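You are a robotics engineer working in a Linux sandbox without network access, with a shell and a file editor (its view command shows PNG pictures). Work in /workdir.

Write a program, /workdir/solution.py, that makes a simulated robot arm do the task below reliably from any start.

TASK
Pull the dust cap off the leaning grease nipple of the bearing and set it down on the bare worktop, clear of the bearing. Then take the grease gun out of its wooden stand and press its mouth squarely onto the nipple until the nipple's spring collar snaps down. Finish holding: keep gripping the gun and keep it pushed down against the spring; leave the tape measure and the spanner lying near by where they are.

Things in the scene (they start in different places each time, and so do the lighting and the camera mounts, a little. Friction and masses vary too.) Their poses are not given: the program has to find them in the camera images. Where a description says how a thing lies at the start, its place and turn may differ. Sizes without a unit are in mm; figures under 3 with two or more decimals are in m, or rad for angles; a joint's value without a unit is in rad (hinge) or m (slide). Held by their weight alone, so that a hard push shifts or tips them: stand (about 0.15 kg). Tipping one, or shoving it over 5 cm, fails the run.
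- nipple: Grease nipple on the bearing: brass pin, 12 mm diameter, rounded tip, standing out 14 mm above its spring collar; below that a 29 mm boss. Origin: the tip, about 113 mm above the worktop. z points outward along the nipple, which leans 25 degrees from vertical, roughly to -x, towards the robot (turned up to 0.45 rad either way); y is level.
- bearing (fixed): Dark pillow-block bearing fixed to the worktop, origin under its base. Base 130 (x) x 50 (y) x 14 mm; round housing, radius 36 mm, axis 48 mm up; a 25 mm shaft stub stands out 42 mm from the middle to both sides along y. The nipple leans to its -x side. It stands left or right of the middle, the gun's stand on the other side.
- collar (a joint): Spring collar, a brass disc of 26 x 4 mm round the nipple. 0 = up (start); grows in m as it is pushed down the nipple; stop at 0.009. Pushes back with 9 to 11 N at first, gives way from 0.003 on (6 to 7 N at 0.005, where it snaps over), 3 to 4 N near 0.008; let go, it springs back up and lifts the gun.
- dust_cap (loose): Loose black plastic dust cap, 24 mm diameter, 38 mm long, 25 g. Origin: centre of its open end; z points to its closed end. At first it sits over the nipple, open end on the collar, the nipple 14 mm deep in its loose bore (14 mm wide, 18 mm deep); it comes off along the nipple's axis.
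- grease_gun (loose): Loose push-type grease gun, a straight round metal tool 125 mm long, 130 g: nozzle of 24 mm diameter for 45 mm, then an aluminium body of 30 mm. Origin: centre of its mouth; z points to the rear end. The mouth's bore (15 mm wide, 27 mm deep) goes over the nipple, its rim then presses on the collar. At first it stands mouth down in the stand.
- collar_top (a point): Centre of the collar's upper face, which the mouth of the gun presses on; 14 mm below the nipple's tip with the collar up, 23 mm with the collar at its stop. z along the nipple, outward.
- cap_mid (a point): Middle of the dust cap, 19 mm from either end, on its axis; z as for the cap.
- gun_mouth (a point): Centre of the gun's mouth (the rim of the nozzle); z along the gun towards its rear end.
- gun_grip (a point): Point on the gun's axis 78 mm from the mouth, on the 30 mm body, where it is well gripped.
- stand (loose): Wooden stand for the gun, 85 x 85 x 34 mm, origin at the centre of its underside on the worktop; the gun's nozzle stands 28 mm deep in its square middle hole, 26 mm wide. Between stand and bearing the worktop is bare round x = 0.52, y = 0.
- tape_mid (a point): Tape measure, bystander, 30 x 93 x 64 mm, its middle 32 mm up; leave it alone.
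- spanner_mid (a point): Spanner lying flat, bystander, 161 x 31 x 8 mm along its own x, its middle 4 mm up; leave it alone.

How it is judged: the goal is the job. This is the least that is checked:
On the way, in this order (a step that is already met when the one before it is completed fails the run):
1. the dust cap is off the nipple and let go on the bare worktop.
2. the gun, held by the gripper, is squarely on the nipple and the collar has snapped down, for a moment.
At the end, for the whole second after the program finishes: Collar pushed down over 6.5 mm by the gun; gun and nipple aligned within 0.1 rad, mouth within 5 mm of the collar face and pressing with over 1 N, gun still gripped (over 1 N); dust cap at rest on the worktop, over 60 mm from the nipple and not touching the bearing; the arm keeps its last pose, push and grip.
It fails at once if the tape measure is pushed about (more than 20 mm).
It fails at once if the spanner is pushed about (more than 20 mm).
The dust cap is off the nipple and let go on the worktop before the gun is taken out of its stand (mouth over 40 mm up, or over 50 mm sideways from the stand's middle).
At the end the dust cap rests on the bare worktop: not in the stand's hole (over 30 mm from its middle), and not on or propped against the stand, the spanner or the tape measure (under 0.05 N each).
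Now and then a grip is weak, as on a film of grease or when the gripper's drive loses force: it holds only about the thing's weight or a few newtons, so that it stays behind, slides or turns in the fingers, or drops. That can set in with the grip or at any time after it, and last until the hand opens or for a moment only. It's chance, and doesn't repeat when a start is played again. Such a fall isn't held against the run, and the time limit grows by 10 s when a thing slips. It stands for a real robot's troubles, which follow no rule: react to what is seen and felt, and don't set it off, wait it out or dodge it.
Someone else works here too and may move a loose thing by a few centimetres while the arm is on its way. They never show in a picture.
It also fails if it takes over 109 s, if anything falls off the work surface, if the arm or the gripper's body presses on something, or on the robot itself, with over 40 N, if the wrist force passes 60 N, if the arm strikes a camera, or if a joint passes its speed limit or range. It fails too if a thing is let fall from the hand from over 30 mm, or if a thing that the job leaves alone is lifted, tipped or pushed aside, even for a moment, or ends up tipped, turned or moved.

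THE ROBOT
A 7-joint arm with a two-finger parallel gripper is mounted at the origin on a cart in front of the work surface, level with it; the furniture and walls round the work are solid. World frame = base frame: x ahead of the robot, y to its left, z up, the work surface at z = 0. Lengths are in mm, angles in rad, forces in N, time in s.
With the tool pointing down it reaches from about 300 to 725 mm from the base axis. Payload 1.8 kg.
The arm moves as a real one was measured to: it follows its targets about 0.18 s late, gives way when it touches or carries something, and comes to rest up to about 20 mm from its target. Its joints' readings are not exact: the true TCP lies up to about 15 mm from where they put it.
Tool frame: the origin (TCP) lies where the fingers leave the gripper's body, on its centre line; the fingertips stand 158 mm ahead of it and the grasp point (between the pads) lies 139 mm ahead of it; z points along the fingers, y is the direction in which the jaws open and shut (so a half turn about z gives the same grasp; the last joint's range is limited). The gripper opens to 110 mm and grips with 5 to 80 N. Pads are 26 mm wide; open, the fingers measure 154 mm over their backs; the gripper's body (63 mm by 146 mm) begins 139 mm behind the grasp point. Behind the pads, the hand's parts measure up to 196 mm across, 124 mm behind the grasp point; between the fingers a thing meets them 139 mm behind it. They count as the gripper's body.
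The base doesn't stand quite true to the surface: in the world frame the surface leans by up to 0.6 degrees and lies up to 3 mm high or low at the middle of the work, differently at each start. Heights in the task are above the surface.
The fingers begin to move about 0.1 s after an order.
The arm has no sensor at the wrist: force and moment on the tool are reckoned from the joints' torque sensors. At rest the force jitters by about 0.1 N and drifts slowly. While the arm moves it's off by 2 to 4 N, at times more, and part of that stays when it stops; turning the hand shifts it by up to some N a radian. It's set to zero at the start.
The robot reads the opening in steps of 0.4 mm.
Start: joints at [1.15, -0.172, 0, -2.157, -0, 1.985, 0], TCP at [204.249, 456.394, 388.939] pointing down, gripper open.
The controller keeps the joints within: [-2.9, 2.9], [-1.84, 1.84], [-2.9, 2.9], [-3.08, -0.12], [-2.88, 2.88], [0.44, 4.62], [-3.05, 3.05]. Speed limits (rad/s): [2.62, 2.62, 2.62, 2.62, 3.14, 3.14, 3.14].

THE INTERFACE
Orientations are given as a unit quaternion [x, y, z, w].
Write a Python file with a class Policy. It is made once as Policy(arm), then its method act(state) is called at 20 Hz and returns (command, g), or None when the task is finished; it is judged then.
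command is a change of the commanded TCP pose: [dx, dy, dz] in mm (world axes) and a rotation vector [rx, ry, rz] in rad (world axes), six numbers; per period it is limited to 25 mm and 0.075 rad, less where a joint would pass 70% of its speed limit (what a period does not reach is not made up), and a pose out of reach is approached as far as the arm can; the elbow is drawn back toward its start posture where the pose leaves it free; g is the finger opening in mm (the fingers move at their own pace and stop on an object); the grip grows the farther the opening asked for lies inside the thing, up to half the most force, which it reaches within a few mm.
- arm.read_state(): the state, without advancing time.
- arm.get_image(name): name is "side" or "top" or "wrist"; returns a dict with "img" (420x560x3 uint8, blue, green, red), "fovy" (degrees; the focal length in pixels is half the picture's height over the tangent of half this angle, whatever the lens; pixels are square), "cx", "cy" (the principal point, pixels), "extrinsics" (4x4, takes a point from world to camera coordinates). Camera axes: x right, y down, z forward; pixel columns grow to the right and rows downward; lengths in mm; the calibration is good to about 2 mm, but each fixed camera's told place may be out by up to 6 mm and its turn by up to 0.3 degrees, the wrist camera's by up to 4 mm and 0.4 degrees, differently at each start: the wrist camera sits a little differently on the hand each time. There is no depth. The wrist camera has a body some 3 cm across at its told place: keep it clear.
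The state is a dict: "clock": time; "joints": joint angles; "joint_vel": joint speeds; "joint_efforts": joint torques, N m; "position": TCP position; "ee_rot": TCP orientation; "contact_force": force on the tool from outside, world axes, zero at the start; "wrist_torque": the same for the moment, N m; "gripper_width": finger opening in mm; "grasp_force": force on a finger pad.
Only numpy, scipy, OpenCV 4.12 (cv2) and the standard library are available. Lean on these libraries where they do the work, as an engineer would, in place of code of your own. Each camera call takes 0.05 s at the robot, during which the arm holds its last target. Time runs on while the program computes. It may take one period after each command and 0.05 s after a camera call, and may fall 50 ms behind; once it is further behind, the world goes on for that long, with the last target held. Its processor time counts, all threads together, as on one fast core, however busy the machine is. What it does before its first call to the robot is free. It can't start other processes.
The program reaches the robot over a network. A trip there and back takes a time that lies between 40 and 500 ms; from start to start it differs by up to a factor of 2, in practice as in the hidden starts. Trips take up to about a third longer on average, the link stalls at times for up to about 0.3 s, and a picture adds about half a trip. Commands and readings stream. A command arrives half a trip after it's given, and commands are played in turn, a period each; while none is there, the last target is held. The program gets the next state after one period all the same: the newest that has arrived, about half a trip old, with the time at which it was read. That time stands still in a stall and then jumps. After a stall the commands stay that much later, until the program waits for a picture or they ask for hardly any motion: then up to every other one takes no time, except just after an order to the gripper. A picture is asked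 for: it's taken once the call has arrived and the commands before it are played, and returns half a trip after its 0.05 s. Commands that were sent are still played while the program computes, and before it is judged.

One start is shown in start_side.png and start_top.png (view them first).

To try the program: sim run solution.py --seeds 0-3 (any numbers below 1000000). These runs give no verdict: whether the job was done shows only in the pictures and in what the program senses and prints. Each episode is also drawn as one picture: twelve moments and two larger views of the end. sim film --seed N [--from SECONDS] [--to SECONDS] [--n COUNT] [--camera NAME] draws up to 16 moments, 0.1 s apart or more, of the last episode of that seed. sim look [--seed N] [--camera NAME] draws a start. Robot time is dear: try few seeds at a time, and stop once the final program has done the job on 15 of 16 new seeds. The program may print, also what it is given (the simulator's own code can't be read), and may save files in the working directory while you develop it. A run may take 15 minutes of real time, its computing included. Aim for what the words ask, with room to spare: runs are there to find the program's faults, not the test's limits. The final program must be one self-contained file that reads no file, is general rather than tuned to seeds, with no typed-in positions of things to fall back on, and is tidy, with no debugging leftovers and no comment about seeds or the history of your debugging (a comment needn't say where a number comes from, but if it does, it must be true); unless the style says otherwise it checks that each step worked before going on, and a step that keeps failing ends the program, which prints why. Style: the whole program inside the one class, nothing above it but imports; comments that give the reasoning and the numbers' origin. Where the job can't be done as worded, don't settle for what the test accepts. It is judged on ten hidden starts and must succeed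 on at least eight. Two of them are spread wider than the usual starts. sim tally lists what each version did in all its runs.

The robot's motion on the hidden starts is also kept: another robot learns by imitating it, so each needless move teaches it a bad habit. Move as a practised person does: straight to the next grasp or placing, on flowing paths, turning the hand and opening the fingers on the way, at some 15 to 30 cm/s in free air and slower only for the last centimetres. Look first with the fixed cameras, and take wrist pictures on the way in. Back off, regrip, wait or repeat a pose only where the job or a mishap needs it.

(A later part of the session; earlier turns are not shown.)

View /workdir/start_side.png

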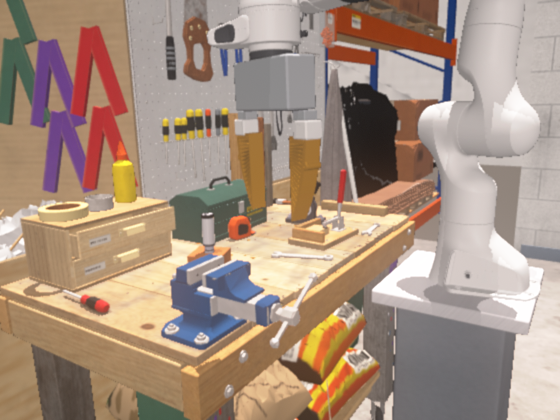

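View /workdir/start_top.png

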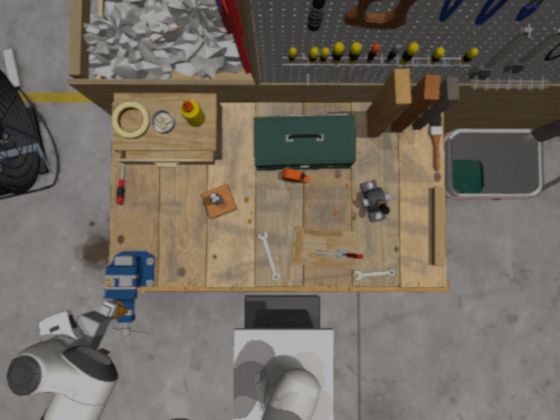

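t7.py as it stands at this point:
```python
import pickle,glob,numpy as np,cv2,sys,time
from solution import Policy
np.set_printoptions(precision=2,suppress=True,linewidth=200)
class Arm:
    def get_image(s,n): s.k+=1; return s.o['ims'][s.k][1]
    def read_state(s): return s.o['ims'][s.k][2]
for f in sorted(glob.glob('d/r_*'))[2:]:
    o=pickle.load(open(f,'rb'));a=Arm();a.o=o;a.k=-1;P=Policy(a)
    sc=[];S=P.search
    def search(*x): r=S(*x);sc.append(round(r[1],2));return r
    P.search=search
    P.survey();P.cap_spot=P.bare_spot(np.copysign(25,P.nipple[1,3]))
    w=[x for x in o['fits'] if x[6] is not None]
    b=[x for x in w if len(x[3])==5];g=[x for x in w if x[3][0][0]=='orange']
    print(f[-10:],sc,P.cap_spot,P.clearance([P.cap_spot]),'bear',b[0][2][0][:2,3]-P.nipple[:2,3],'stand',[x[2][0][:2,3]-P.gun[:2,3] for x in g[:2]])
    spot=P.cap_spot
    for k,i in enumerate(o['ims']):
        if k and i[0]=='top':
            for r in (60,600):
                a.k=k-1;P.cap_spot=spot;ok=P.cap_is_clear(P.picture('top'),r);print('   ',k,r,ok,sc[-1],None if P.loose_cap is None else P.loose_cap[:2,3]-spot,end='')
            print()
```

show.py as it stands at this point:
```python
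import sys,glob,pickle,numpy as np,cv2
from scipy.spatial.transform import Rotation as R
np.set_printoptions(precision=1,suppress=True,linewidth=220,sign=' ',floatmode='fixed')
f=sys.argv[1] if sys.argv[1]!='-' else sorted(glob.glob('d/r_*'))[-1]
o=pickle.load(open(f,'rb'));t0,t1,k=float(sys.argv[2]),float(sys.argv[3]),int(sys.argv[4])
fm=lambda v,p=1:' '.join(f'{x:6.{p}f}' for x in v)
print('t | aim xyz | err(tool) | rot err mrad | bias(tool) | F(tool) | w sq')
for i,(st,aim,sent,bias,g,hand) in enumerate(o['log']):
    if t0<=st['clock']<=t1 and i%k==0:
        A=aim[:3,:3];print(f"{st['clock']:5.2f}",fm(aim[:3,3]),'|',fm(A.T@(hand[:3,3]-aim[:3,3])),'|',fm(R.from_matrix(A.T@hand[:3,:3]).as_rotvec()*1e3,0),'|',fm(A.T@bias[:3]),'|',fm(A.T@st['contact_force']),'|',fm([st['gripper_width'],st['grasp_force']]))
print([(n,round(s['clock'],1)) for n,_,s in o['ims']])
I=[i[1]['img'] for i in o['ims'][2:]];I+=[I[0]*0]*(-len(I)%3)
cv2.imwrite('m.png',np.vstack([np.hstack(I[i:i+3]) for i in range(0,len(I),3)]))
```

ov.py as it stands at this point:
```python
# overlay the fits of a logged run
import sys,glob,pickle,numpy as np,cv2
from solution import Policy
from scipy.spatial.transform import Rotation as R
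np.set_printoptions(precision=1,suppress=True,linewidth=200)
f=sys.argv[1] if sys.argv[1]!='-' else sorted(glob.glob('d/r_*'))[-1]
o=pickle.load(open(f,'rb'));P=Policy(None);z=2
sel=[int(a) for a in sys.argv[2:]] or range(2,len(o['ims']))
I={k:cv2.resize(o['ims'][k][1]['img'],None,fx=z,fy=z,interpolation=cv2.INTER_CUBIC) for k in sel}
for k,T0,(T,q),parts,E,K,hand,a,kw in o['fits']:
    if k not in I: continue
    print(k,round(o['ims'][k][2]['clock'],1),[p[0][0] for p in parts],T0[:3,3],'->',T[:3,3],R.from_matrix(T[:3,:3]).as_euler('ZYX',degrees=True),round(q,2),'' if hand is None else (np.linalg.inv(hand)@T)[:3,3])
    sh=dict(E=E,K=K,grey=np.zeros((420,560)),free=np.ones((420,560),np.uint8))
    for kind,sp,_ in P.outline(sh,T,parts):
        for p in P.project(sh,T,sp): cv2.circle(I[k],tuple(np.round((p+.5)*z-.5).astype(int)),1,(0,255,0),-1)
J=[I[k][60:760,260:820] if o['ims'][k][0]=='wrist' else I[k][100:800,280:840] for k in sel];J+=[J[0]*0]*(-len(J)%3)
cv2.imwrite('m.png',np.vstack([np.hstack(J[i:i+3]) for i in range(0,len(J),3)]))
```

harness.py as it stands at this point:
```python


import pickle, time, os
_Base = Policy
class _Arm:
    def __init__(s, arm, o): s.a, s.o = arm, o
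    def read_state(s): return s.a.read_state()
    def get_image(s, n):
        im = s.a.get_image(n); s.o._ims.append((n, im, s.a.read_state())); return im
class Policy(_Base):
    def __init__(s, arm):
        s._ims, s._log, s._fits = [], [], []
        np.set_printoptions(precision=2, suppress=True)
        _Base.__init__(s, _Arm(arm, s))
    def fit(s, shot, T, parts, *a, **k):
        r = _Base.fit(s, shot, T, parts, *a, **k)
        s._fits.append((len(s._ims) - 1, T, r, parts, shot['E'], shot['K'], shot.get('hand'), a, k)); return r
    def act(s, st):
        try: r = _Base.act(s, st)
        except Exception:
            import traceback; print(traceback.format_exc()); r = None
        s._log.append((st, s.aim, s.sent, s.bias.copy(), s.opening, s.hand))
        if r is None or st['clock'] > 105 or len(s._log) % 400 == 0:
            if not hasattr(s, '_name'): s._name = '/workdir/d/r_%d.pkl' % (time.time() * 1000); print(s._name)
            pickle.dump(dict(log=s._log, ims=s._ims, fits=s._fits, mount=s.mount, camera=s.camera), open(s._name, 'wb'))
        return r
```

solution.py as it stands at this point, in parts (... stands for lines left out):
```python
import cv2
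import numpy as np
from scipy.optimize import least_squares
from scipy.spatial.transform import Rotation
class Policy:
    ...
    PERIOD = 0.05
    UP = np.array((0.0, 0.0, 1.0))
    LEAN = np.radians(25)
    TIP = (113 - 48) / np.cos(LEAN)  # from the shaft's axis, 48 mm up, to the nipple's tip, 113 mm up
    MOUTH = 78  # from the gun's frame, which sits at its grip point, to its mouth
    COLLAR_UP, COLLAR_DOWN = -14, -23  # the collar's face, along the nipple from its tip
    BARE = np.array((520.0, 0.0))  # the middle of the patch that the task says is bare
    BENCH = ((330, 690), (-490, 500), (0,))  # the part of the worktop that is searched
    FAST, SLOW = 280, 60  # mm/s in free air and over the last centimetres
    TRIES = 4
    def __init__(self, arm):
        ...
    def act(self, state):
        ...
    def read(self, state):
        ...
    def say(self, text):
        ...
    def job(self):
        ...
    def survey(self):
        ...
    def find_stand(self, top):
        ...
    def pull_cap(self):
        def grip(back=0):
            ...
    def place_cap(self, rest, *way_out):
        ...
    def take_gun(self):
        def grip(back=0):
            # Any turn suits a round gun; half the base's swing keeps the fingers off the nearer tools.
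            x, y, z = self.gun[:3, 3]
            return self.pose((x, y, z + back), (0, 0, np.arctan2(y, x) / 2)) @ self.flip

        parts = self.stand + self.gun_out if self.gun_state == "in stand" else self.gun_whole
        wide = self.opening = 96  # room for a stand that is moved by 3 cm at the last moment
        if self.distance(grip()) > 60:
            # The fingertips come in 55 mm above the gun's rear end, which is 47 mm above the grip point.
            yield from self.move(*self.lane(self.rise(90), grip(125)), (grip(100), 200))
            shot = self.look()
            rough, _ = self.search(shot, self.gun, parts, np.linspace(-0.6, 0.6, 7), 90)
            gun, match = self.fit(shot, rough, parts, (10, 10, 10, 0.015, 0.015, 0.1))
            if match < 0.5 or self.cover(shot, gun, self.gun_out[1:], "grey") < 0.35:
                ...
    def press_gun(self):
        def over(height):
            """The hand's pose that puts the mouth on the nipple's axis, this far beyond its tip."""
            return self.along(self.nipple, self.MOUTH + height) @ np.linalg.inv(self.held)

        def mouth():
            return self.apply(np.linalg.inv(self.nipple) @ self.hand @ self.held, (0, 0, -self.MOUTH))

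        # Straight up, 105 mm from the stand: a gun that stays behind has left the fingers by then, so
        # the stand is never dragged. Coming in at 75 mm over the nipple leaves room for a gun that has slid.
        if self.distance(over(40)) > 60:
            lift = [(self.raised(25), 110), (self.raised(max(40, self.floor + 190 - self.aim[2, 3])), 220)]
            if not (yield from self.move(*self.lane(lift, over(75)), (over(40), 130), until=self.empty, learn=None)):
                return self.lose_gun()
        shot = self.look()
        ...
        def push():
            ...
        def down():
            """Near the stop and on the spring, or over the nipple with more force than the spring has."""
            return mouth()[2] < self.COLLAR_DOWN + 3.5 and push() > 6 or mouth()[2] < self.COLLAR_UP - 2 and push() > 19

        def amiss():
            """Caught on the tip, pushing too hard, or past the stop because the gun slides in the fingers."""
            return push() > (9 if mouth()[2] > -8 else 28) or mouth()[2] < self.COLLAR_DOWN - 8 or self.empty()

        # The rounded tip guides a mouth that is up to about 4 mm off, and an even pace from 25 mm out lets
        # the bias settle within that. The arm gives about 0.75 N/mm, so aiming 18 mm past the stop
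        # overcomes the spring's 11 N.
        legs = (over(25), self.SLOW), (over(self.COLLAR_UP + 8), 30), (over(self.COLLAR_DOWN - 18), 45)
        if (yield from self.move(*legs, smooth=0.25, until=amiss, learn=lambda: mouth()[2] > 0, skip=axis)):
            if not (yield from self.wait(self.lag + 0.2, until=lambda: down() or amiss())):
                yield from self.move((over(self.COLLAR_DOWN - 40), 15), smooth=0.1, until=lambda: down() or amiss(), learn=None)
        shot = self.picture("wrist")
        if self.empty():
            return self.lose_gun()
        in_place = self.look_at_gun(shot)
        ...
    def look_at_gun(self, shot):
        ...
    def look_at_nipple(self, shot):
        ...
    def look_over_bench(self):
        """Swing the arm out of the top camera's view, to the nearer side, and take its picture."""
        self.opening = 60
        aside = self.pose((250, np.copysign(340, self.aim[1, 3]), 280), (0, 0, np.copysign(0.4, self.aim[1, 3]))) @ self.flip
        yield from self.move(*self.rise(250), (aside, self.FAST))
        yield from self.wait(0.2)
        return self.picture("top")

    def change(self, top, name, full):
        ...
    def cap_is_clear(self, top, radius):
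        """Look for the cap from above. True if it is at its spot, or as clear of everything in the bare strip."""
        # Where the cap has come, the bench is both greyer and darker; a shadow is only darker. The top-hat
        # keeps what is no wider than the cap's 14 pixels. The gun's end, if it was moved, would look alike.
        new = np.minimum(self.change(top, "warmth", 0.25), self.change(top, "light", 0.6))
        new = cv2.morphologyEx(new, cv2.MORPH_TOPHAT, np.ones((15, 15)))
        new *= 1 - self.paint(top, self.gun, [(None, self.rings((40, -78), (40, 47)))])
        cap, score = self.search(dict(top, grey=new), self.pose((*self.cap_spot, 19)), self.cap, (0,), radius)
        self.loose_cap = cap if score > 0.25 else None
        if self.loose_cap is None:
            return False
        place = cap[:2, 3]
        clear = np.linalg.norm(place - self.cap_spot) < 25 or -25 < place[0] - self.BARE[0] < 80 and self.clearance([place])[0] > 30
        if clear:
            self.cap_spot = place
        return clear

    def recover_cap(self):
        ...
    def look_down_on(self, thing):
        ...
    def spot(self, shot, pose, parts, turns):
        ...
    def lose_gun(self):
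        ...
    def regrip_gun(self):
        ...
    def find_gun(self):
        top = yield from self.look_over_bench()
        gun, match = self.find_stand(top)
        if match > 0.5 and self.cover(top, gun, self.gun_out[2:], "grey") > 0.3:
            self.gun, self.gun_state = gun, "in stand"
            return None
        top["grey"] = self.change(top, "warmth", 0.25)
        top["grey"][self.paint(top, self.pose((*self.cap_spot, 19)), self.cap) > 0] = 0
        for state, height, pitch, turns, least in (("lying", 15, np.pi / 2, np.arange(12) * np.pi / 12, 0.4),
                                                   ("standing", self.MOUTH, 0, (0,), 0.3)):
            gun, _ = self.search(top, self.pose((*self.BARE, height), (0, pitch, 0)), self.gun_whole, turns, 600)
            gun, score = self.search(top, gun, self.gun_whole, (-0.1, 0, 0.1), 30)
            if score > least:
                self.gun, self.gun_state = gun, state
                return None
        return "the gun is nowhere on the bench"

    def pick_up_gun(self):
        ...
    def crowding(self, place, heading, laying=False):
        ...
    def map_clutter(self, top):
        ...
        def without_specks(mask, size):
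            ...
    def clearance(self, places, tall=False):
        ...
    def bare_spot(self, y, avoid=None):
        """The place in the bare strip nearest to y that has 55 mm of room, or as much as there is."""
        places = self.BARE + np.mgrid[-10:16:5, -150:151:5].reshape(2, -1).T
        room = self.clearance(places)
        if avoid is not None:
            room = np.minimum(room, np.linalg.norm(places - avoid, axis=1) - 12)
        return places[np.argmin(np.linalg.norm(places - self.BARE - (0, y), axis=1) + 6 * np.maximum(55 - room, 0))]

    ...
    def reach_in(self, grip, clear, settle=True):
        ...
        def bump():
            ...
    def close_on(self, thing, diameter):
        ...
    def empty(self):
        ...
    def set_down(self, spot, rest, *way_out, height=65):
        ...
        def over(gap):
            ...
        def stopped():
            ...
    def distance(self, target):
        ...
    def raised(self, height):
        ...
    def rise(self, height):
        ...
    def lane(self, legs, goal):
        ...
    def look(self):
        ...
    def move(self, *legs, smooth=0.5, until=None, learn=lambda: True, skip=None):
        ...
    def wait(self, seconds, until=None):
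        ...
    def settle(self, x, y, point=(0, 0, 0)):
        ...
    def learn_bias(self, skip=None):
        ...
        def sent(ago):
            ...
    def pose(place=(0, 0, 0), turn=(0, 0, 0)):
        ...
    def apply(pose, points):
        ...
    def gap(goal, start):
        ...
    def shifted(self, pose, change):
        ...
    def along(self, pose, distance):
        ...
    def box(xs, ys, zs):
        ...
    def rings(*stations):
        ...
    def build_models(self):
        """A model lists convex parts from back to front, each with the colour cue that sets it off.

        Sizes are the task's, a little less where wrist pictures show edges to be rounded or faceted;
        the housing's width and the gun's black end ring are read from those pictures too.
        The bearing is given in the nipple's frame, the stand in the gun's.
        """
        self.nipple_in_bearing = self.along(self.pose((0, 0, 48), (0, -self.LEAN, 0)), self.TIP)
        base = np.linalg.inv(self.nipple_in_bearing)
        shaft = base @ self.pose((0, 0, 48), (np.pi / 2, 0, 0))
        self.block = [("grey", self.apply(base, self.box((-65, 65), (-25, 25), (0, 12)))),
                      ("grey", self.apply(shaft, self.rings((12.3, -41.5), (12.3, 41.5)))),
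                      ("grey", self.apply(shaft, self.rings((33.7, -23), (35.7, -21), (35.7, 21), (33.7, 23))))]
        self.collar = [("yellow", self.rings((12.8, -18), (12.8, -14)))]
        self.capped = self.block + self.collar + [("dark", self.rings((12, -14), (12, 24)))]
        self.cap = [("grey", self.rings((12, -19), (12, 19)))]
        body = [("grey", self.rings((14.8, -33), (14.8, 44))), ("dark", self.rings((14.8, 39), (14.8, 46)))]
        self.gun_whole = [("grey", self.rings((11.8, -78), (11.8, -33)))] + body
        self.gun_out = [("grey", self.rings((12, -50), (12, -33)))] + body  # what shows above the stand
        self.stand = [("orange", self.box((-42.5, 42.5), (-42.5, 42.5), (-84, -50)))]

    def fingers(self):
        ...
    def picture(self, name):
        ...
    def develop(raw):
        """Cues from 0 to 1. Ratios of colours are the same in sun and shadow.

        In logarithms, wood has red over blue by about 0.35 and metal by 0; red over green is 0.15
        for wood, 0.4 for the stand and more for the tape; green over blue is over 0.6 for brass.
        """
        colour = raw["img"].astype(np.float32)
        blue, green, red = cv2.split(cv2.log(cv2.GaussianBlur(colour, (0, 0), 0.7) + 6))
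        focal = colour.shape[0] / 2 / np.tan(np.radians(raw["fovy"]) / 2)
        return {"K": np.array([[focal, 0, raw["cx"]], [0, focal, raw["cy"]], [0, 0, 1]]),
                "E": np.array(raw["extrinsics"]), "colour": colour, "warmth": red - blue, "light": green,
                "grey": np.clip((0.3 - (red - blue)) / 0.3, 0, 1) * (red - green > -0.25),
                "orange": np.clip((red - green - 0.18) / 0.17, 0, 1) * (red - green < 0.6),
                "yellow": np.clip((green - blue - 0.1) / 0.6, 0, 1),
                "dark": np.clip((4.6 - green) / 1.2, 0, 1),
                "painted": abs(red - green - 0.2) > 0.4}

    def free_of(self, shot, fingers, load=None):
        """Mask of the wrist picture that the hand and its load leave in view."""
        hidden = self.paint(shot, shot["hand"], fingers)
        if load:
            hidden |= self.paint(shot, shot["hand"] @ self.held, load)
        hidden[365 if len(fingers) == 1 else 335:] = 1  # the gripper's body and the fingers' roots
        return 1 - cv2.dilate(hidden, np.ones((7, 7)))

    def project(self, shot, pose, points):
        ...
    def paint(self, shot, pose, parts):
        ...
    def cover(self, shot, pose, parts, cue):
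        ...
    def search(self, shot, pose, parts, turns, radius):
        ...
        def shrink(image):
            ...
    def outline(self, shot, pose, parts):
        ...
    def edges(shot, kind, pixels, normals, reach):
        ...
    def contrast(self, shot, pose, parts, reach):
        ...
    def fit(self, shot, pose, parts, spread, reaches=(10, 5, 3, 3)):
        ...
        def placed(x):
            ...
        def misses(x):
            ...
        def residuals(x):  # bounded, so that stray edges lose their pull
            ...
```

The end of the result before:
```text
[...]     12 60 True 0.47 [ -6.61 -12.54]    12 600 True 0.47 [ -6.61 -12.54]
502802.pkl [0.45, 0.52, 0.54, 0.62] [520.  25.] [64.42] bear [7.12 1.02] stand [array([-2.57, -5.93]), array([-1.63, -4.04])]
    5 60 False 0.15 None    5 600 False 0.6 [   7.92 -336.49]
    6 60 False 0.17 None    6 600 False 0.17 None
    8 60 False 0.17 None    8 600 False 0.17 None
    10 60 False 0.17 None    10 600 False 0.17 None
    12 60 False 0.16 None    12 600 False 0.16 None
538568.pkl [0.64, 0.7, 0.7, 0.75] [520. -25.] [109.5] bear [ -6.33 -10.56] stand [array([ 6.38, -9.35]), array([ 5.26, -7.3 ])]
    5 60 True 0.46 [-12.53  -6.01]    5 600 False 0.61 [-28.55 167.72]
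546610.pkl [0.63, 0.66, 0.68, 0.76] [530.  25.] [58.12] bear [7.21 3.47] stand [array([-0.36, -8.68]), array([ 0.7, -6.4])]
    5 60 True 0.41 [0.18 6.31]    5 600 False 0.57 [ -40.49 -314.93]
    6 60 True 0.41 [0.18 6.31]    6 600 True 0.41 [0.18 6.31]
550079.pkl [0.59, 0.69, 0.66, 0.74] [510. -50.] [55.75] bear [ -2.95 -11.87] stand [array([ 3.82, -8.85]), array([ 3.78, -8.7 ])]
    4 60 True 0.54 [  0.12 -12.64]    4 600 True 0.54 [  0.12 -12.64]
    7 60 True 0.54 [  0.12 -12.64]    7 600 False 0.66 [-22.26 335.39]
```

```bash
cd /workdir; sed -i 's/self.change(top, "warmth", 0.25), self.change(top, "light", 0.6)/self.change(top, "warmth", 0.15), self.change(top, "light", 0.5)/; s/cap if score > 0.25 else None/cap if score > 0.15 else None/; s/np.mgrid\[-10:16:5/np.mgrid[-5:16:5/; s/top\["grey"\] = self.change(top, "warmth", 0.25)/top["grey"] = self.change(top, "warmth", 0.2)/' solution.py
cat >> t7.py <<'E'
            if k>5 and k<7:
                a.k=k-1;t=P.picture('top');m=P.paint(t,P.pose((*spot,0)),[(0,P.rings((50,0),(50,1)))])>0
                for n in('warmth','light'): t[n][m]=P.first_top[n][m]
                P.cap_is_clear(t,600);print('      no cap:',sc[-1],None if P.loose_cap is None else P.loose_cap[:2,3])
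E
python3 t7.py | grep -v "^    [189]"
```

```text
449580.pkl [0.61, 0.68, 0.58, 0.67] [520. -25.] [91.34] bear [  7.49 -12.14] stand [array([13.75, -9.22]), array([12.48, -7.4 ])]
    5 60 True 0.52 [ -0.4  -12.43]    5 600 False 0.6 [-69.57 151.14]
    6 60 True 0.52 [ -0.4  -12.43]    6 600 True 0.52 [ -0.4  -12.43]
      no cap: 0.02 None
452027.pkl [0.6, 0.71, 0.66, 0.72] [520.  25.] [90.14] bear [8.99 4.51] stand [array([-0.69, -7.27]), array([-0.23, -5.33])]
    5 60 True 0.55 [0.08 6.32]    5 600 False 0.67 [-165.36 -142.42]
    6 60 True 0.55 [0.08 6.32]    6 600 True 0.55 [0.08 6.32]
      no cap: 0.01 None
465335.pkl [0.61, 0.71, 0.65, 0.75] [520. -25.] [77.22] bear [ -4.99 -13.02] stand [array([  2.34, -10.79]), array([ 1.21, -8.54])]
    5 60 True 0.48 [-6.55 -6.15]    5 600 False 0.61 [-35.26  96.27]
473750.pkl [0.58, 0.66, 0.69, 0.73] [520. -25.] [84.79] bear [  2.8 -12.5] stand [array([ 8.31, -8.39]), array([ 6.87, -6.49])]
    5 60 True 0.58 [ -6.61 -12.54]    5 600 False 0.62 [-60.22 159.48]
    6 60 True 0.59 [ -6.61 -12.54]    6 600 True 0.59 [ -6.61 -12.54]
      no cap: 0.2 [345.55 407.14]
502802.pkl [0.45, 0.52, 0.54, 0.62] [520.  25.] [64.42] bear [7.12 1.02] stand [array([-2.57, -5.93]), array([-1.63, -4.04])]
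    5 60 True 0.25 [-0.15  6.36]    5 600 False 0.63 [   7.92 -336.49]
    6 60 True 0.28 [-0.15  6.36]    6 600 True 0.28 [-0.15  6.36]
      no cap: 0.02 None
538568.pkl [0.64, 0.7, 0.7, 0.75] [520. -25.] [109.5] bear [ -6.33 -10.56] stand [array([ 6.38, -9.35]), array([ 5.26, -7.3 ])]
    5 60 True 0.58 [-12.53  -6.01]    5 600 False 0.59 [-28.55 167.72]
546610.pkl [0.63, 0.66, 0.68, 0.76] [530.  25.] [58.12] bear [7.21 3.47] stand [array([-0.36, -8.68]), array([ 0.7, -6.4])]
    5 60 True 0.54 [0.18 6.31]    5 600 False 0.59 [ -40.49 -314.93]
    6 60 True 0.54 [0.18 6.31]    6 600 True 0.54 [0.18 6.31]
      no cap: 0.03 None
550079.pkl [0.59, 0.69, 0.66, 0.74] [515. -60.] [56.44] bear [ -2.95 -11.87] stand [array([ 3.82, -8.85]), array([ 3.78, -8.7 ])]
    4 60 True 0.62 [-6.28 -6.36]    4 600 True 0.62 [-6.28 -6.36]
    7 60 True 0.62 [-6.28 -6.36]    7 600 False 0.66 [-22.38 348.12]
```

```bash
cd /workdir; sed -i 's/self.pose((250, np.copysign(340, self.aim\[1, 3\]), 280), (0, 0, np.copysign(0.4,/self.pose((190, np.copysign(380, self.aim[1, 3]), 280), (0, 0, np.copysign(0.6,/; s/cap if score > 0.15 else None/cap if score > 0.12 else None/' solution.py
python3 - <<'E'
s=open('/workdir/harness.py').read()
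s=s.replace("        s._log.append(","""        if getattr(s,'gun_state','')=='held':
            m=s.apply(np.linalg.inv(s.nipple)@s.hand@s.held,(0,0,-78))
            if m[2]<-1 and np.hypot(*m[:2])<20 and not getattr(s,'_in',0): s._in=1; print('   entry',m,'lag %.2f'%s.lag)
            if m[2]>10: s._in=0
        s._log.append(""").replace("% 400","% 150")
open('/workdir/harness.py','w').write(s)
E
cat solution.py harness.py > dev.py; sim run dev.py --seeds 3,4,6,10-14 | grep -v drawn
```

```text
seed 3: ran (20.57 s, 0.12 s of it while the program computed)
  peaks (forces smoothed over 0.04 s; joint_speed as a share of its limit): {'wrist_N': 19.62, 'joint_speed': 0.3}
  printed:
    /workdir/d/r_1799218818786.pkl
       entry [ 1.08 -0.48 -1.46] lag 0.42
     19.2 s  collar down: mouth 21.4 mm down the nipple, 0.5 mm and 0.003 rad off its axis, push 14.8 N, grip 40 N, slip 2.3 mm
seed 4: ran (26.11 s, 0.05 s of it while the program computed)
  peaks (forces smoothed over 0.04 s; joint_speed as a share of its limit): {'wrist_N': 22.06, 'joint_speed': 0.35}
  printed:
    /workdir/d/r_1799218817020.pkl
     15.2 s  the gun slipped out of the fingers
       entry [ 0.4   0.86 -2.64] lag 0.42
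     24.7 s  collar down: mouth 20.0 mm down the nipple, 2.7 mm and 0.004 rad off its axis, push 17.4 N, grip 40 N, slip 0.5 mm
seed 6: ran (21.43 s, 0.12 s of it while the program computed)
  peaks (forces smoothed over 0.04 s; joint_speed as a share of its limit): {'wrist_N': 27.56, 'joint_speed': 0.4}
  printed:
    /workdir/d/r_1799218821644.pkl
       entry [ 2.49 -0.91 -2.06] lag 0.46
     20.1 s  collar down: mouth 21.5 mm down the nipple, 1.2 mm and 0.021 rad off its axis, push 28.2 N, grip 40 N, slip 0.7 mm
seed 10: ran (21.95 s, 0.24 s of it while the program computed)
  peaks (forces smoothed over 0.04 s; joint_speed as a share of its limit): {'wrist_N': 21.5, 'joint_speed': 0.27}
  printed:
    /workdir/d/r_1799218819693.pkl
       entry [-1.17  0.62 -1.77] lag 0.48
     20.6 s  collar down: mouth 21.2 mm down the nipple, 2.1 mm and 0.015 rad off its axis, push 22.1 N, grip 40 N, slip 0.9 mm
seed 11: ran (23.27 s)
  peaks (forces smoothed over 0.04 s; joint_speed as a share of its limit): {'wrist_N': 19.95, 'joint_speed': 0.43}
  printed:
    /workdir/d/r_1799218869492.pkl
       entry [-0.27  0.53 -2.46] lag 0.50
     21.9 s  collar down: mouth 20.1 mm down the nipple, 2.7 mm and 0.003 rad off its axis, push 20.9 N, grip 40 N, slip 0.5 mm
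seed 12: ran (23.28 s, 0.15 s of it while the program computed)
  peaks (forces smoothed over 0.04 s; joint_speed as a share of its limit): {'wrist_N': 16.17, 'joint_speed': 0.53}
  printed:
    /workdir/d/r_1799218871631.pkl
       entry [-0.01  0.37 -1.96] lag 0.46
     21.9 s  collar down: mouth 21.5 mm down the nipple, 1.8 mm and 0.003 rad off its axis, push 11.2 N, grip 40 N, slip 0.4 mm
seed 13: ran (24.32 s, 0.23 s of it while the program computed)
  peaks (forces smoothed over 0.04 s; joint_speed as a share of its limit): {'wrist_N': 19.82, 'joint_speed': 0.42}
  printed:
    /workdir/d/r_1799218874090.pkl
       entry [-1.3   1.68 -1.96] lag 0.60
     22.9 s  collar down: mouth 20.7 mm down the nipple, 1.8 mm and 0.010 rad off its axis, push 18.7 N, grip 40 N, slip 0.6 mm
seed 14: ran (30.1 s, 0.11 s of it while the program computed)
  peaks (forces smoothed over 0.04 s; joint_speed as a share of its limit): {'wrist_N': 12.05, 'joint_speed': 0.5}
  printed:
    /workdir/d/r_1799218901482.pkl
     12.9 s  the gun is not where it was
     18.2 s  the gun is not where it was
     23.4 s  the gun is not where it was
     28.7 s  the gun is not where it was
     28.7 s  giving up: take_gun failed 4 times
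8 run
```

```bash
cd /workdir; python3 show.py d/r_1799218817020.pkl 12.5 18 2; python3 show.py d/r_1799218821644.pkl 16 22 2; python3 ov.py d/r_1799218901482.pkl 2 3 4
```

View /workdir/m.png

```text
t | aim xyz | err(tool) | rot err mrad | bias(tool) | F(tool) | w sq
12.59  540.5  157.0  112.4 |   -6.2   -0.4  -57.0 |     -1      0      1 |    6.6    1.8   -6.2 |    1.2   -5.6   -0.1 |   96.0    0.0
12.69  540.5  157.0  102.4 |   -2.9    1.9  -58.0 |     -1     -0      5 |    6.8    1.7   -6.2 |    0.8   -4.2   -1.8 |   96.0    0.0
12.79  540.5  157.0   95.7 |    0.6    2.4  -54.2 |     -0     -0      6 |    6.6    1.5   -6.1 |    1.5   -3.2   -1.5 |   96.0    0.0
12.88  540.5  157.0   90.9 |    3.0    2.0  -48.9 |      1     -0      5 |    6.4    1.4   -6.1 |    1.3   -5.6    0.5 |   96.0    0.0
12.98  540.5  157.0   89.0 |    4.5    1.2  -36.3 |      2     -1      3 |    6.0    1.3   -6.1 |    2.8   -3.5   -1.3 |   96.0    0.0
13.05  540.5  157.0   88.9 |    3.7   -0.1   -0.7 |      1     -8     -1 |    2.8    1.4   -5.5 |    0.8   -5.6   -0.2 |   96.0    0.0
13.85  540.5  157.0   88.9 |    4.5   -0.4    0.1 |      1     -4     -2 |    2.8    1.4   -5.5 |    3.0   -5.4   -0.7 |   73.0    0.0
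13.97  540.5  157.0   88.9 |    4.0   -0.7    1.4 |      1     -3     -3 |    2.8    1.4   -5.5 |    3.1   -4.2   -1.0 |   28.4    8.2
14.08  540.5  157.0   89.3 |    4.0   -0.6    1.9 |      0     -2     -3 |    2.8    1.4   -5.5 |    2.8   -4.7   -2.0 |   27.6   40.0
14.18  540.5  157.0   92.0 |    4.0   -0.6    4.6 |      0     -2     -3 |    2.8    1.4   -5.5 |    3.3   -4.9   -1.1 |   27.2   22.1
14.27  540.5  157.0   98.7 |    4.0   -0.7   11.4 |     -0     -2     -3 |    2.8    1.4   -5.5 |    3.3   -5.3   -0.7 |   28.7    5.4
14.37  540.5  157.0  110.3 |    4.0   -0.7   22.9 |     -1     -2     -3 |    2.8    1.4   -5.5 |    3.2   -5.3   -1.0 |   28.7    5.1
14.48  540.5  157.0  126.5 |    4.1   -0.8   39.1 |     -1     -2     -4 |    2.8    1.4   -5.5 |    3.4   -5.5    0.1 |   28.7    5.1
14.57  540.5  156.9  146.3 |    4.4   -0.7   58.2 |     -2     -1     -4 |    2.8    1.4   -5.5 |    3.1   -4.9   -0.1 |   28.7    5.1
14.67  540.1  155.3  167.0 |    6.3   -2.2   75.7 |     -1      4     -4 |    2.8    1.4   -5.5 |    2.5   -5.8    0.9 |   28.7    5.1
14.78  538.1  147.5  184.3 |   10.9   -9.6   85.6 |     -1      7     -6 |    2.9    1.4   -5.5 |    2.3   -3.8    1.6 |   28.7    5.1
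14.88  534.0  130.8  196.1 |   15.7  -25.4   85.8 |     -1     -6    -10 |    3.0    1.4   -5.5 |    1.6   -4.8    2.3 |   28.7    5.1
14.98  528.0  106.9  203.6 |   23.0  -47.9   74.2 |     -1    -27    -16 |    3.1    1.4   -5.4 |    1.2   -4.4    1.4 |   28.7    5.1
15.05  521.5   80.5  209.6 |   31.5  -72.7   66.6 |     -1    -48    -22 |    3.2    1.4   -5.3 |    1.8   -3.7    0.6 |   27.6    5.1
15.18  518.4   67.4  212.5 |   37.2  -79.5   43.1 |     -2    -47    -16 |    3.1    1.3   -5.3 |    1.5   -7.2    0.0 |   21.2    0.0
15.24  519.1   70.7  212.6 |   36.6  -69.3   30.6 |     -4    -34     -5 |    2.7    1.1   -5.4 |    2.3   -5.3    1.4 |   20.4    0.0
15.38  521.7   81.9  212.7 |   29.2  -32.1   12.1 |     -6     -1     11 |    2.2    1.0   -5.4 |    2.0   -8.1   -1.5 |   20.0    0.0
15.46  526.3  102.3  212.8 |   14.6    7.5    6.2 |     -9     21     24 |    1.6    0.8   -5.4 |    1.6   -5.5    0.3 |   20.0    0.0
15.57  531.9  126.7  211.9 |   -6.5   55.2   -0.4 |    -12     46     41 |    0.7    0.6   -5.3 |    1.0   -1.3   -0.4 |   46.1    0.0
15.68  536.2  146.1  206.9 |  -20.9   79.4   -8.0 |    -12     65     49 |   -0.5    0.0   -5.0 |    0.5   -2.1   -1.0 |   87.7    0.0
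15.76  538.5  156.1  198.8 |  -24.9   83.1  -16.5 |    -14     75     40 |   -1.0   -0.2   -4.7 |    1.6   -3.0   -0.9 |   94.1    0.0
15.84  539.1  158.8  191.7 |  -24.7   72.7  -22.8 |    -15     76     25 |   -1.1   -0.2   -4.6 |    0.1   -2.4   -0.2 |   95.6    0.0
15.98  539.1  158.9  188.8 |  -18.3   40.1  -24.2 |    -15     64      4 |   -0.9   -0.1   -4.6 |    0.1   -4.5    2.0 |   96.0    0.0
16.07  539.1  158.9  188.4 |  -12.1   19.2  -21.3 |    -14     55     -7 |   -0.7   -0.1   -4.6 |    0.6   -5.0   -1.6 |   96.0    0.0
16.52  539.2  158.9  186.3 |   -3.4    0.9    4.3 |    -15     13    -16 |    2.4   -0.7   -9.8 |    2.0   -4.7   -1.1 |   96.0    0.0
16.62  539.4  158.5  176.9 |   -2.6    0.7   -6.2 |    -15     15    -15 |    2.3   -0.8   -9.9 |    2.4   -5.2   -0.5 |   96.0    0.0
16.73  539.6  158.1  162.9 |   -1.8    0.2  -21.1 |    -14     17    -16 |    2.0   -0.9   -9.8 |    2.0   -4.9   -0.1 |   96.0    0.0
16.80  539.7  158.0  149.5 |   -0.7   -0.4  -36.1 |    -11     18    -12 |    1.6   -0.9   -9.4 |    2.2   -4.2    0.0 |   96.0    0.0
16.92  539.7  158.0  136.5 |    1.2    0.2  -50.3 |     -7     19     -7 |    1.1   -1.0   -9.2 |    0.8   -3.6   -0.8 |   96.0    0.0
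17.00  539.7  158.0  123.6 |    0.4    1.1  -59.7 |     -7     13     -4 |    1.2   -1.2   -9.2 |   -0.2   -4.2   -1.5 |   96.0    0.0
17.12  539.7  158.0  111.1 |   -1.1    1.8  -60.7 |     -8     -2     -3 |    1.3   -1.4   -9.2 |    0.5   -4.5   -1.1 |   96.0    0.0
17.22  539.7  158.0  101.3 |   -0.4    1.7  -58.9 |     -8     -7     -3 |    1.4   -1.5   -9.2 |    2.9   -2.4   -1.0 |   96.0    0.0
17.31  539.7  158.0   94.7 |   -0.1    1.5  -52.4 |     -7    -11     -3 |    1.4   -1.5   -9.2 |    1.1   -5.4   -1.3 |   96.0    0.0
17.41  539.7  158.0   90.0 |   -0.0    1.2  -42.7 |     -6    -14     -2 |    1.4   -1.6   -9.2 |    2.8   -3.7    0.5 |   96.0    0.0
17.52  539.7  158.0   88.3 |    0.1    1.1  -29.9 |     -5    -15     -2 |    1.4   -1.7   -9.2 |    3.2   -5.5    0.5 |   96.0    0.0
17.62  539.7  158.0   88.1 |   -0.1    1.3   -4.2 |     -3    -17     -1 |    1.5   -2.7   -5.9 |    2.3   -5.7   -0.3 |   96.0    0.0
[('top', 0.2), ('wrist', 0.5), ('wrist', 4.6), ('wrist', 11.9), ('wrist', 13.4), ('top', 13.8), ('wrist', 16.5), ('wrist', 17.9), ('wrist', 22.0), ('wrist', 24.7)]
t | aim xyz | err(tool) | rot err mrad | bias(tool) | F(tool) | w sq
16.06  406.1  144.7  255.0 |   93.7  113.2   52.2 |     -5   -121     18 |    4.7   -0.5   -2.6 |    1.3    3.5    0.7 |   26.5   40.0
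16.13  388.1  165.9  255.7 |  105.3  113.0   58.7 |     -5   -125     19 |    4.8   -0.4   -2.5 |    3.6    5.0   -0.3 |   26.5   40.0
16.27  372.4  185.1  255.2 |  103.5   97.0   58.4 |     -2   -120     13 |    4.8   -0.4   -2.4 |    3.4    4.3    1.6 |   26.5   40.0
16.34  362.9  198.4  251.4 |  103.2   95.3   55.3 |     -1   -123     12 |    4.8   -0.4   -2.4 |    2.6    4.9   -0.3 |   26.5   40.0
16.48  361.5  204.3  243.6 |   84.7   73.8   37.0 |      0   -104      3 |    4.9   -0.4   -2.3 |    3.7    4.3    0.9 |   26.5   40.0
16.57  364.7  205.2  234.5 |   69.4   56.6   18.1 |      2    -83     -3 |    4.9   -0.4   -2.3 |    1.8    3.3    2.1 |   26.5   40.0
16.67  367.6  204.9  228.3 |   51.6   36.7    1.0 |      5    -56    -11 |    4.9   -0.4   -2.3 |    2.8    3.5    0.1 |   26.5   40.0
16.76  368.8  204.8  225.9 |   35.4   19.7  -10.5 |      7    -32    -18 |    4.9   -0.4   -2.3 |    1.8    4.3    0.6 |   26.5   40.0
16.84  368.9  204.8  225.6 |   21.8    7.1  -17.1 |      8    -12    -23 |    4.9   -0.4   -2.3 |    0.7    4.3   -0.7 |   26.5   40.0
17.44  369.5  204.6  224.5 |   -6.2    0.9    3.0 |      2     -7    -22 |   10.0   -1.2   -5.1 |    2.9    3.3   -0.3 |   26.5   40.0
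17.54  371.8  204.1  220.4 |   -6.6    0.7   -0.8 |      5     -7    -21 |   10.2   -1.2   -5.1 |    2.9    3.7    0.2 |   26.5   40.0
17.66  374.6  203.5  215.5 |   -6.9    0.5   -6.5 |      8     -4    -21 |   10.4   -1.3   -5.1 |    2.5    3.5    0.5 |   26.5   40.0
17.76  376.5  203.2  211.7 |   -5.6    0.5  -11.0 |      9      1    -12 |   10.3   -1.3   -5.2 |    2.0    3.6   -0.0 |   26.5   40.0
17.85  377.9  203.1  209.0 |   -3.7    0.9  -14.0 |      7      6     -7 |   10.1   -1.5   -5.2 |    2.4    3.9    0.4 |   26.5   40.0
17.93  379.2  202.9  206.2 |   -2.3    0.9  -15.9 |      6     10     -5 |   10.7   -1.8   -5.2 |    2.6    3.9   -0.2 |   26.5   40.0
18.05  380.4  202.8  203.5 |   -1.2    0.7  -15.0 |      4     11     -4 |   11.0   -1.9   -5.2 |    1.5    4.8    0.3 |   26.5   40.0
18.16  381.7  202.6  200.8 |   -1.1    0.5  -13.3 |      2      8     -4 |   11.0   -1.9   -5.2 |    1.5    5.1   -0.3 |   26.5   40.0
18.26  383.0  202.5  198.1 |   -1.1    0.3  -12.2 |      2      5     -4 |   11.1   -1.8   -5.2 |    2.9    4.0   -1.5 |   26.5   40.0
18.35  384.3  202.4  195.4 |   -1.0    0.1  -11.8 |      2      3     -2 |   11.2   -1.8   -5.2 |    2.7    5.2   -1.6 |   26.5   40.0
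18.46  385.6  202.2  192.7 |   -0.8    0.0  -11.3 |      1      1     -1 |   11.3   -1.8   -5.2 |    2.8    4.4   -0.3 |   26.5   40.0
18.55  386.9  202.1  190.0 |   -0.5    0.0  -11.7 |      1     -0     -1 |   11.4   -1.8   -5.2 |    3.6    4.7   -1.1 |   26.5   40.0
18.66  388.2  202.0  187.3 |    0.2    0.2  -11.8 |     -0      0     -0 |   11.3   -1.9   -5.2 |    2.1    4.3   -0.5 |   26.5   40.0
18.76  389.7  201.8  184.1 |    0.9    0.5  -12.6 |     -2      1      0 |   11.1   -1.9   -5.2 |    2.7    5.1    0.2 |   26.5   40.0
18.83  391.6  201.6  180.1 |    1.5    0.6  -14.8 |     -2      1      1 |   10.9   -2.0   -5.2 |    2.3    5.4    0.4 |   26.5   40.0
18.95  393.5  201.4  176.1 |    2.1    0.7  -16.0 |     -3      1      1 |   10.7   -2.0   -5.2 |    2.5    4.3   -0.5 |   26.5   40.0
19.06  395.4  201.2  172.0 |    2.2    0.8  -17.3 |     -4      0      2 |   10.7   -2.0   -5.2 |    1.4    3.4   -0.4 |   26.5   40.0
19.14  397.3  201.0  168.0 |    1.8    0.5  -18.9 |     -4     -1      2 |   10.7   -2.0   -5.2 |    2.7    3.4   -0.2 |   26.5   40.0
19.25  399.3  200.8  163.9 |    1.5    0.1  -19.5 |     -4     -1      1 |   10.7   -2.0   -5.2 |    3.9    3.3    0.3 |   26.5   40.0
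19.33  401.2  200.6  159.9 |    1.7   -0.3  -21.1 |     -3     -0      1 |   10.7   -2.0   -5.2 |    2.4    4.8  -11.4 |   26.5   40.0
19.45  403.0  200.4  156.0 |    2.2   -0.3  -24.1 |     -5      2      2 |   10.7   -2.0   -5.2 |    0.1    4.9  -11.7 |   26.5   40.0
19.55  404.0  200.3  154.0 |    2.1   -0.5  -24.8 |     -7      4      2 |   10.7   -2.0   -5.2 |    0.2    5.6  -10.4 |   26.5   40.0
19.66  404.0  200.3  153.9 |    1.3   -0.8  -21.2 |     -8      6      0 |   10.7   -2.0   -5.2 |    2.0    5.7   -5.8 |   26.5   40.0
19.73  404.0  200.3  153.9 |    2.4   -1.7  -19.0 |    -12     16     -0 |   10.7   -2.0   -5.2 |   -4.3    9.5  -31.3 |   26.5   40.0
[('top', 0.2), ('wrist', 0.5), ('wrist', 3.3), ('wrist', 11.4), ('wrist', 13.0), ('top', 13.3), ('wrist', 17.4), ('wrist', 20.1)]
2 4.9 ['g', 'g', 'g', 'y', 'd'] [ 496.4 -307.8  111.9] -> [ 494.8 -310.3  113.2] [ 18.4 -25.5  -0.9] 0.93 [-3.8 23.7 93.4]
3 12.9 ['o', 'g', 'g', 'd'] [547.7 225.2  84. ] -> [549.1 224.5  87. ] [11.8 -1.  -0.9] 1.0 [14.2 13.5 95.8]
4 15.7 ['o', 'g', 'g', 'd'] [537.2 237.1  84. ] -> [538.1 238.3  84. ] [13.1  0.   0. ] 0.94
```

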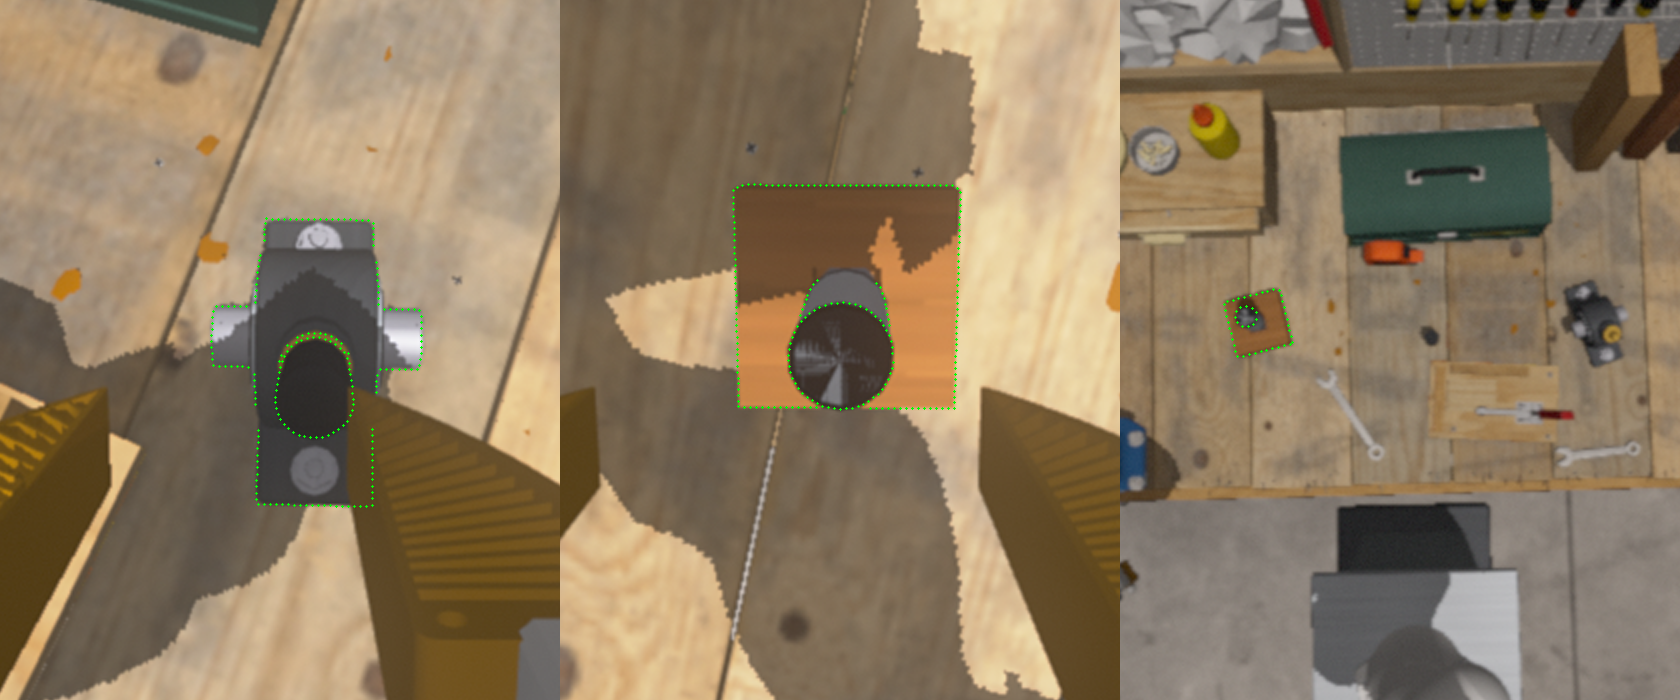

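```bash
cd /workdir; cat > ed.py <<'E'
s=open('/workdir/solution.py').read()
def rep(a,b):
    global s
    assert s.count(a)>=1,a
    s=s.replace(a,b)
def between(a,b,new):
    global s
    i=s.index(a);j=s.index(b,i);s=s[:i]+new+s[j:]
def save(): open('/workdir/solution.py','w').write(s)
E
python3 - <<'E'
from ed import *
rep('self.cover(shot, gun, self.gun_out[1:], "grey") < 0.35','self.contrast(shot, gun, self.gun_out[1:], 2) < 0.5')
rep('self.cover(top, gun, self.gun_out[2:], "grey") > 0.3','self.cover(top, gun, self.gun_out[2:], "dull") > 0.3')
rep('self.cap = [("grey",','self.cap = [("dull",')
rep("dict(top, grey=new)","dict(top, dull=new)")
between("        return {\"K\": np.array([[focal","    def free_of",'''        grey = np.clip((0.3 - (red - blue)) / 0.3, 0, 1) * (red - green > -0.25)
        dark = np.clip((4.6 - green) / 1.2, 0, 1)
        return {"K": np.array([[focal, 0, raw["cx"]], [0, focal, raw["cy"]], [0, 0, 1]]),
                "E": np.array(raw["extrinsics"]), "colour": colour, "warmth": red - blue, "light": green,
                "grey": grey, "dark": dark,
                "dull": np.maximum(grey, dark),  # black things: gloss lightens them, and glare tints them
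                "orange": np.clip((red - green - 0.18) / 0.17, 0, 1) * (red - green < 0.6),
                "yellow": np.clip((green - blue - 0.1) / 0.6, 0, 1),
                "painted": abs(red - green - 0.2) > 0.4}

''')
rep('''            if not (yield from self.move(*self.lane(lift, over(75)), (over(40), 130), until=self.empty, learn=None)):
                return self.lose_gun()
''','''            if not (yield from self.move(*self.lane(lift, over(75)), (over(40), 130), until=faltering, learn=None)):
                if self.empty():
                    return self.lose_gun()
                yield from self.move((start, 100), smooth=0.25, learn=None)
                yield from self.wait(0.2)
                self.gun_state = "lost" if self.gun_source == "lying" else self.gun_source
                return "the grip went weak as the gun was lifted"
''')
rep('''        # Straight up, 105 mm''','''        def faltering():
            """The gun is gone; or the grip fades while the nozzle, 28 mm deep, can still go back in its hole."""
            return self.empty() or self.squeeze < 15 and self.distance(start) < 20

        start = self.aim
        # Straight up, 105 mm''')
rep('''The arm gives about 0.75 N/mm, so aiming 18 mm past the stop
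        # overcomes the spring's 11 N.
        legs = (over(25), self.SLOW), (over(self.COLLAR_UP + 8), 30), (over(self.COLLAR_DOWN - 18), 45)
''','''At 600 mm from its base the arm gives about 0.8 N/mm, so aiming
        # 18 mm past the stop overcomes the spring's 11 N; its give grows as the square of its reach.
        beyond = self.COLLAR_DOWN - 18 * (np.linalg.norm(self.nipple[:2, 3]) / 600) ** 2
        legs = (over(25), self.SLOW), (over(self.COLLAR_UP + 8), 30), (over(beyond), 45)
''')
rep("over(self.COLLAR_DOWN - 40), 15)","over(beyond - 22), 15)")
rep("self.COLLAR_DOWN + 3.5 and","self.COLLAR_DOWN + 4.5 and")
rep('"""Near the stop and on the spring,','"""Past the snap and on the spring,')
save()
E
cat > inject.py <<'E'

_Logged = Policy
class Policy(_Logged):
    def act(s, st):
        r = _Logged.act(s, st)
        if r is None: return r
        c, g = r
        if not hasattr(s, '_n'): s._n = 0
        holding = lambda w: abs(st['gripper_width'] - w) < 2 and st['grasp_force'] > 20
        y = s.hand[1, 3] * np.sign(s.nipple[1, 3])
        if MODE == 'gun' and s._n == 0 and s.gun_state == 'held' and y > Y: s._n = 1
        if MODE == 'cap' and s._n == 0 and s.cap_state == 'on nipple' and holding(21.5) and y < Y: s._n = 1
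        if MODE in ('gun', 'cap') and 1 <= s._n < 6:
            s._n += 1; g = 30.6 if MODE == 'gun' else 24.6
        if MODE == 'press':
            if s._n == 0 and s.gun_state == 'held' and np.linalg.norm(s.hand[:3, 3] - s.nipple[:3, 3]) < 105: s._n = 1
            if s._n == 1:
                if g > 30: s._n = 2
                else: g = Y
        return c, g
E
mk(){ (cat solution.py harness.py; echo "MODE,Y='$1',$2"; cat inject.py) > dev_$1.py; }
mk gun 30; sim run dev_gun.py --seeds 14,15 | grep -v drawn; mk cap 200; sim run dev_cap.py --seeds 16 | grep -v drawn;  mk press 28.6; sim run dev_press.py --seeds 17
```

```text
seed 14: ran (61.57 s, 0.57 s of it while the program computed)
  peaks (forces smoothed over 0.04 s; joint_speed as a share of its limit): {'wrist_N': 20.11, 'joint_speed': 0.72}
  printed:
    /workdir/d/r_1799219024742.pkl
     18.2 s  the gun slipped out of the fingers
     30.8 s  the gun has shifted in the fingers, or the grip is weak
     37.2 s  the gun is not between the fingers
     38.3 s  the gun is not where it was
     53.1 s  the gun has shifted in the fingers, or the grip is weak
     59.0 s  the gun is not between the fingers
     60.1 s  the gun is not where it was
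     60.1 s  giving up: take_gun failed 4 times
seed 15: ran (53.97 s, 0.1 s of it while the program computed)
  peaks (forces smoothed over 0.04 s; joint_speed as a share of its limit): {'wrist_N': 10.62, 'joint_speed': 0.72}
  printed:
    /workdir/d/r_1799219025596.pkl
     18.5 s  the gun slipped out of the fingers
     32.1 s  the gun had to be laid round the other way
       entry [ 13.22 -14.48  -2.53] lag 0.60
     45.3 s  not seated: mouth 33.0 mm down the nipple, 105.1 mm and 0.314 rad off its axis, push -0.0 N, grip 40 N, slip 0.5 mm
     48.5 s  not seated: mouth 45.8 mm down the nipple, 84.0 mm and 0.082 rad off its axis, push 1.0 N, grip 40 N, slip 0.2 mm
     52.3 s  not seated: mouth 48.6 mm down the nipple, 79.3 mm and 0.076 rad off its axis, push -2.0 N, grip 40 N, slip 0.1 mm
     52.3 s  giving up: press_gun failed 4 times
2 run
seed 16: ran (48.34 s, 0.07 s of it while the program computed)
  peaks (forces smoothed over 0.04 s; joint_speed as a share of its limit): {'wrist_N': 21.15, 'joint_speed': 0.3}
  printed:
    /workdir/d/r_1799219162154.pkl
      9.5 s  the cap slipped out of the fingers
     20.3 s  no firm grip on the cap
       entry [-0.02  0.42 -2.59] lag 0.51
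     46.9 s  collar down: mouth 19.6 mm down the nipple, 2.4 mm and 0.011 rad off its axis, push 21.8 N, grip 40 N, slip 0.6 mm
1 run
seed 17: ran (36.91 s)
  peaks (forces smoothed over 0.04 s; joint_speed as a share of its limit): {'wrist_N': 17.32, 'joint_speed': 0.51}
  printed:
    /workdir/d/r_1799219280399.pkl
       entry [ 1.15 -0.15 -1.5 ] lag 0.59
     24.2 s  not seated: mouth 21.3 mm down the nipple, 1.6 mm and 0.027 rad off its axis, push 11.3 N, grip 6 N, slip 3.3 mm
       entry [ 1.15  1.3  -2.9 ] lag 0.59
     35.5 s  collar down: mouth 21.1 mm down the nipple, 1.4 mm and 0.004 rad off its axis, push 12.9 N, grip 40 N, slip 0.4 mm
seed 17 drawn, picture: /workdir/pics/film_25_17.png
1 run
```

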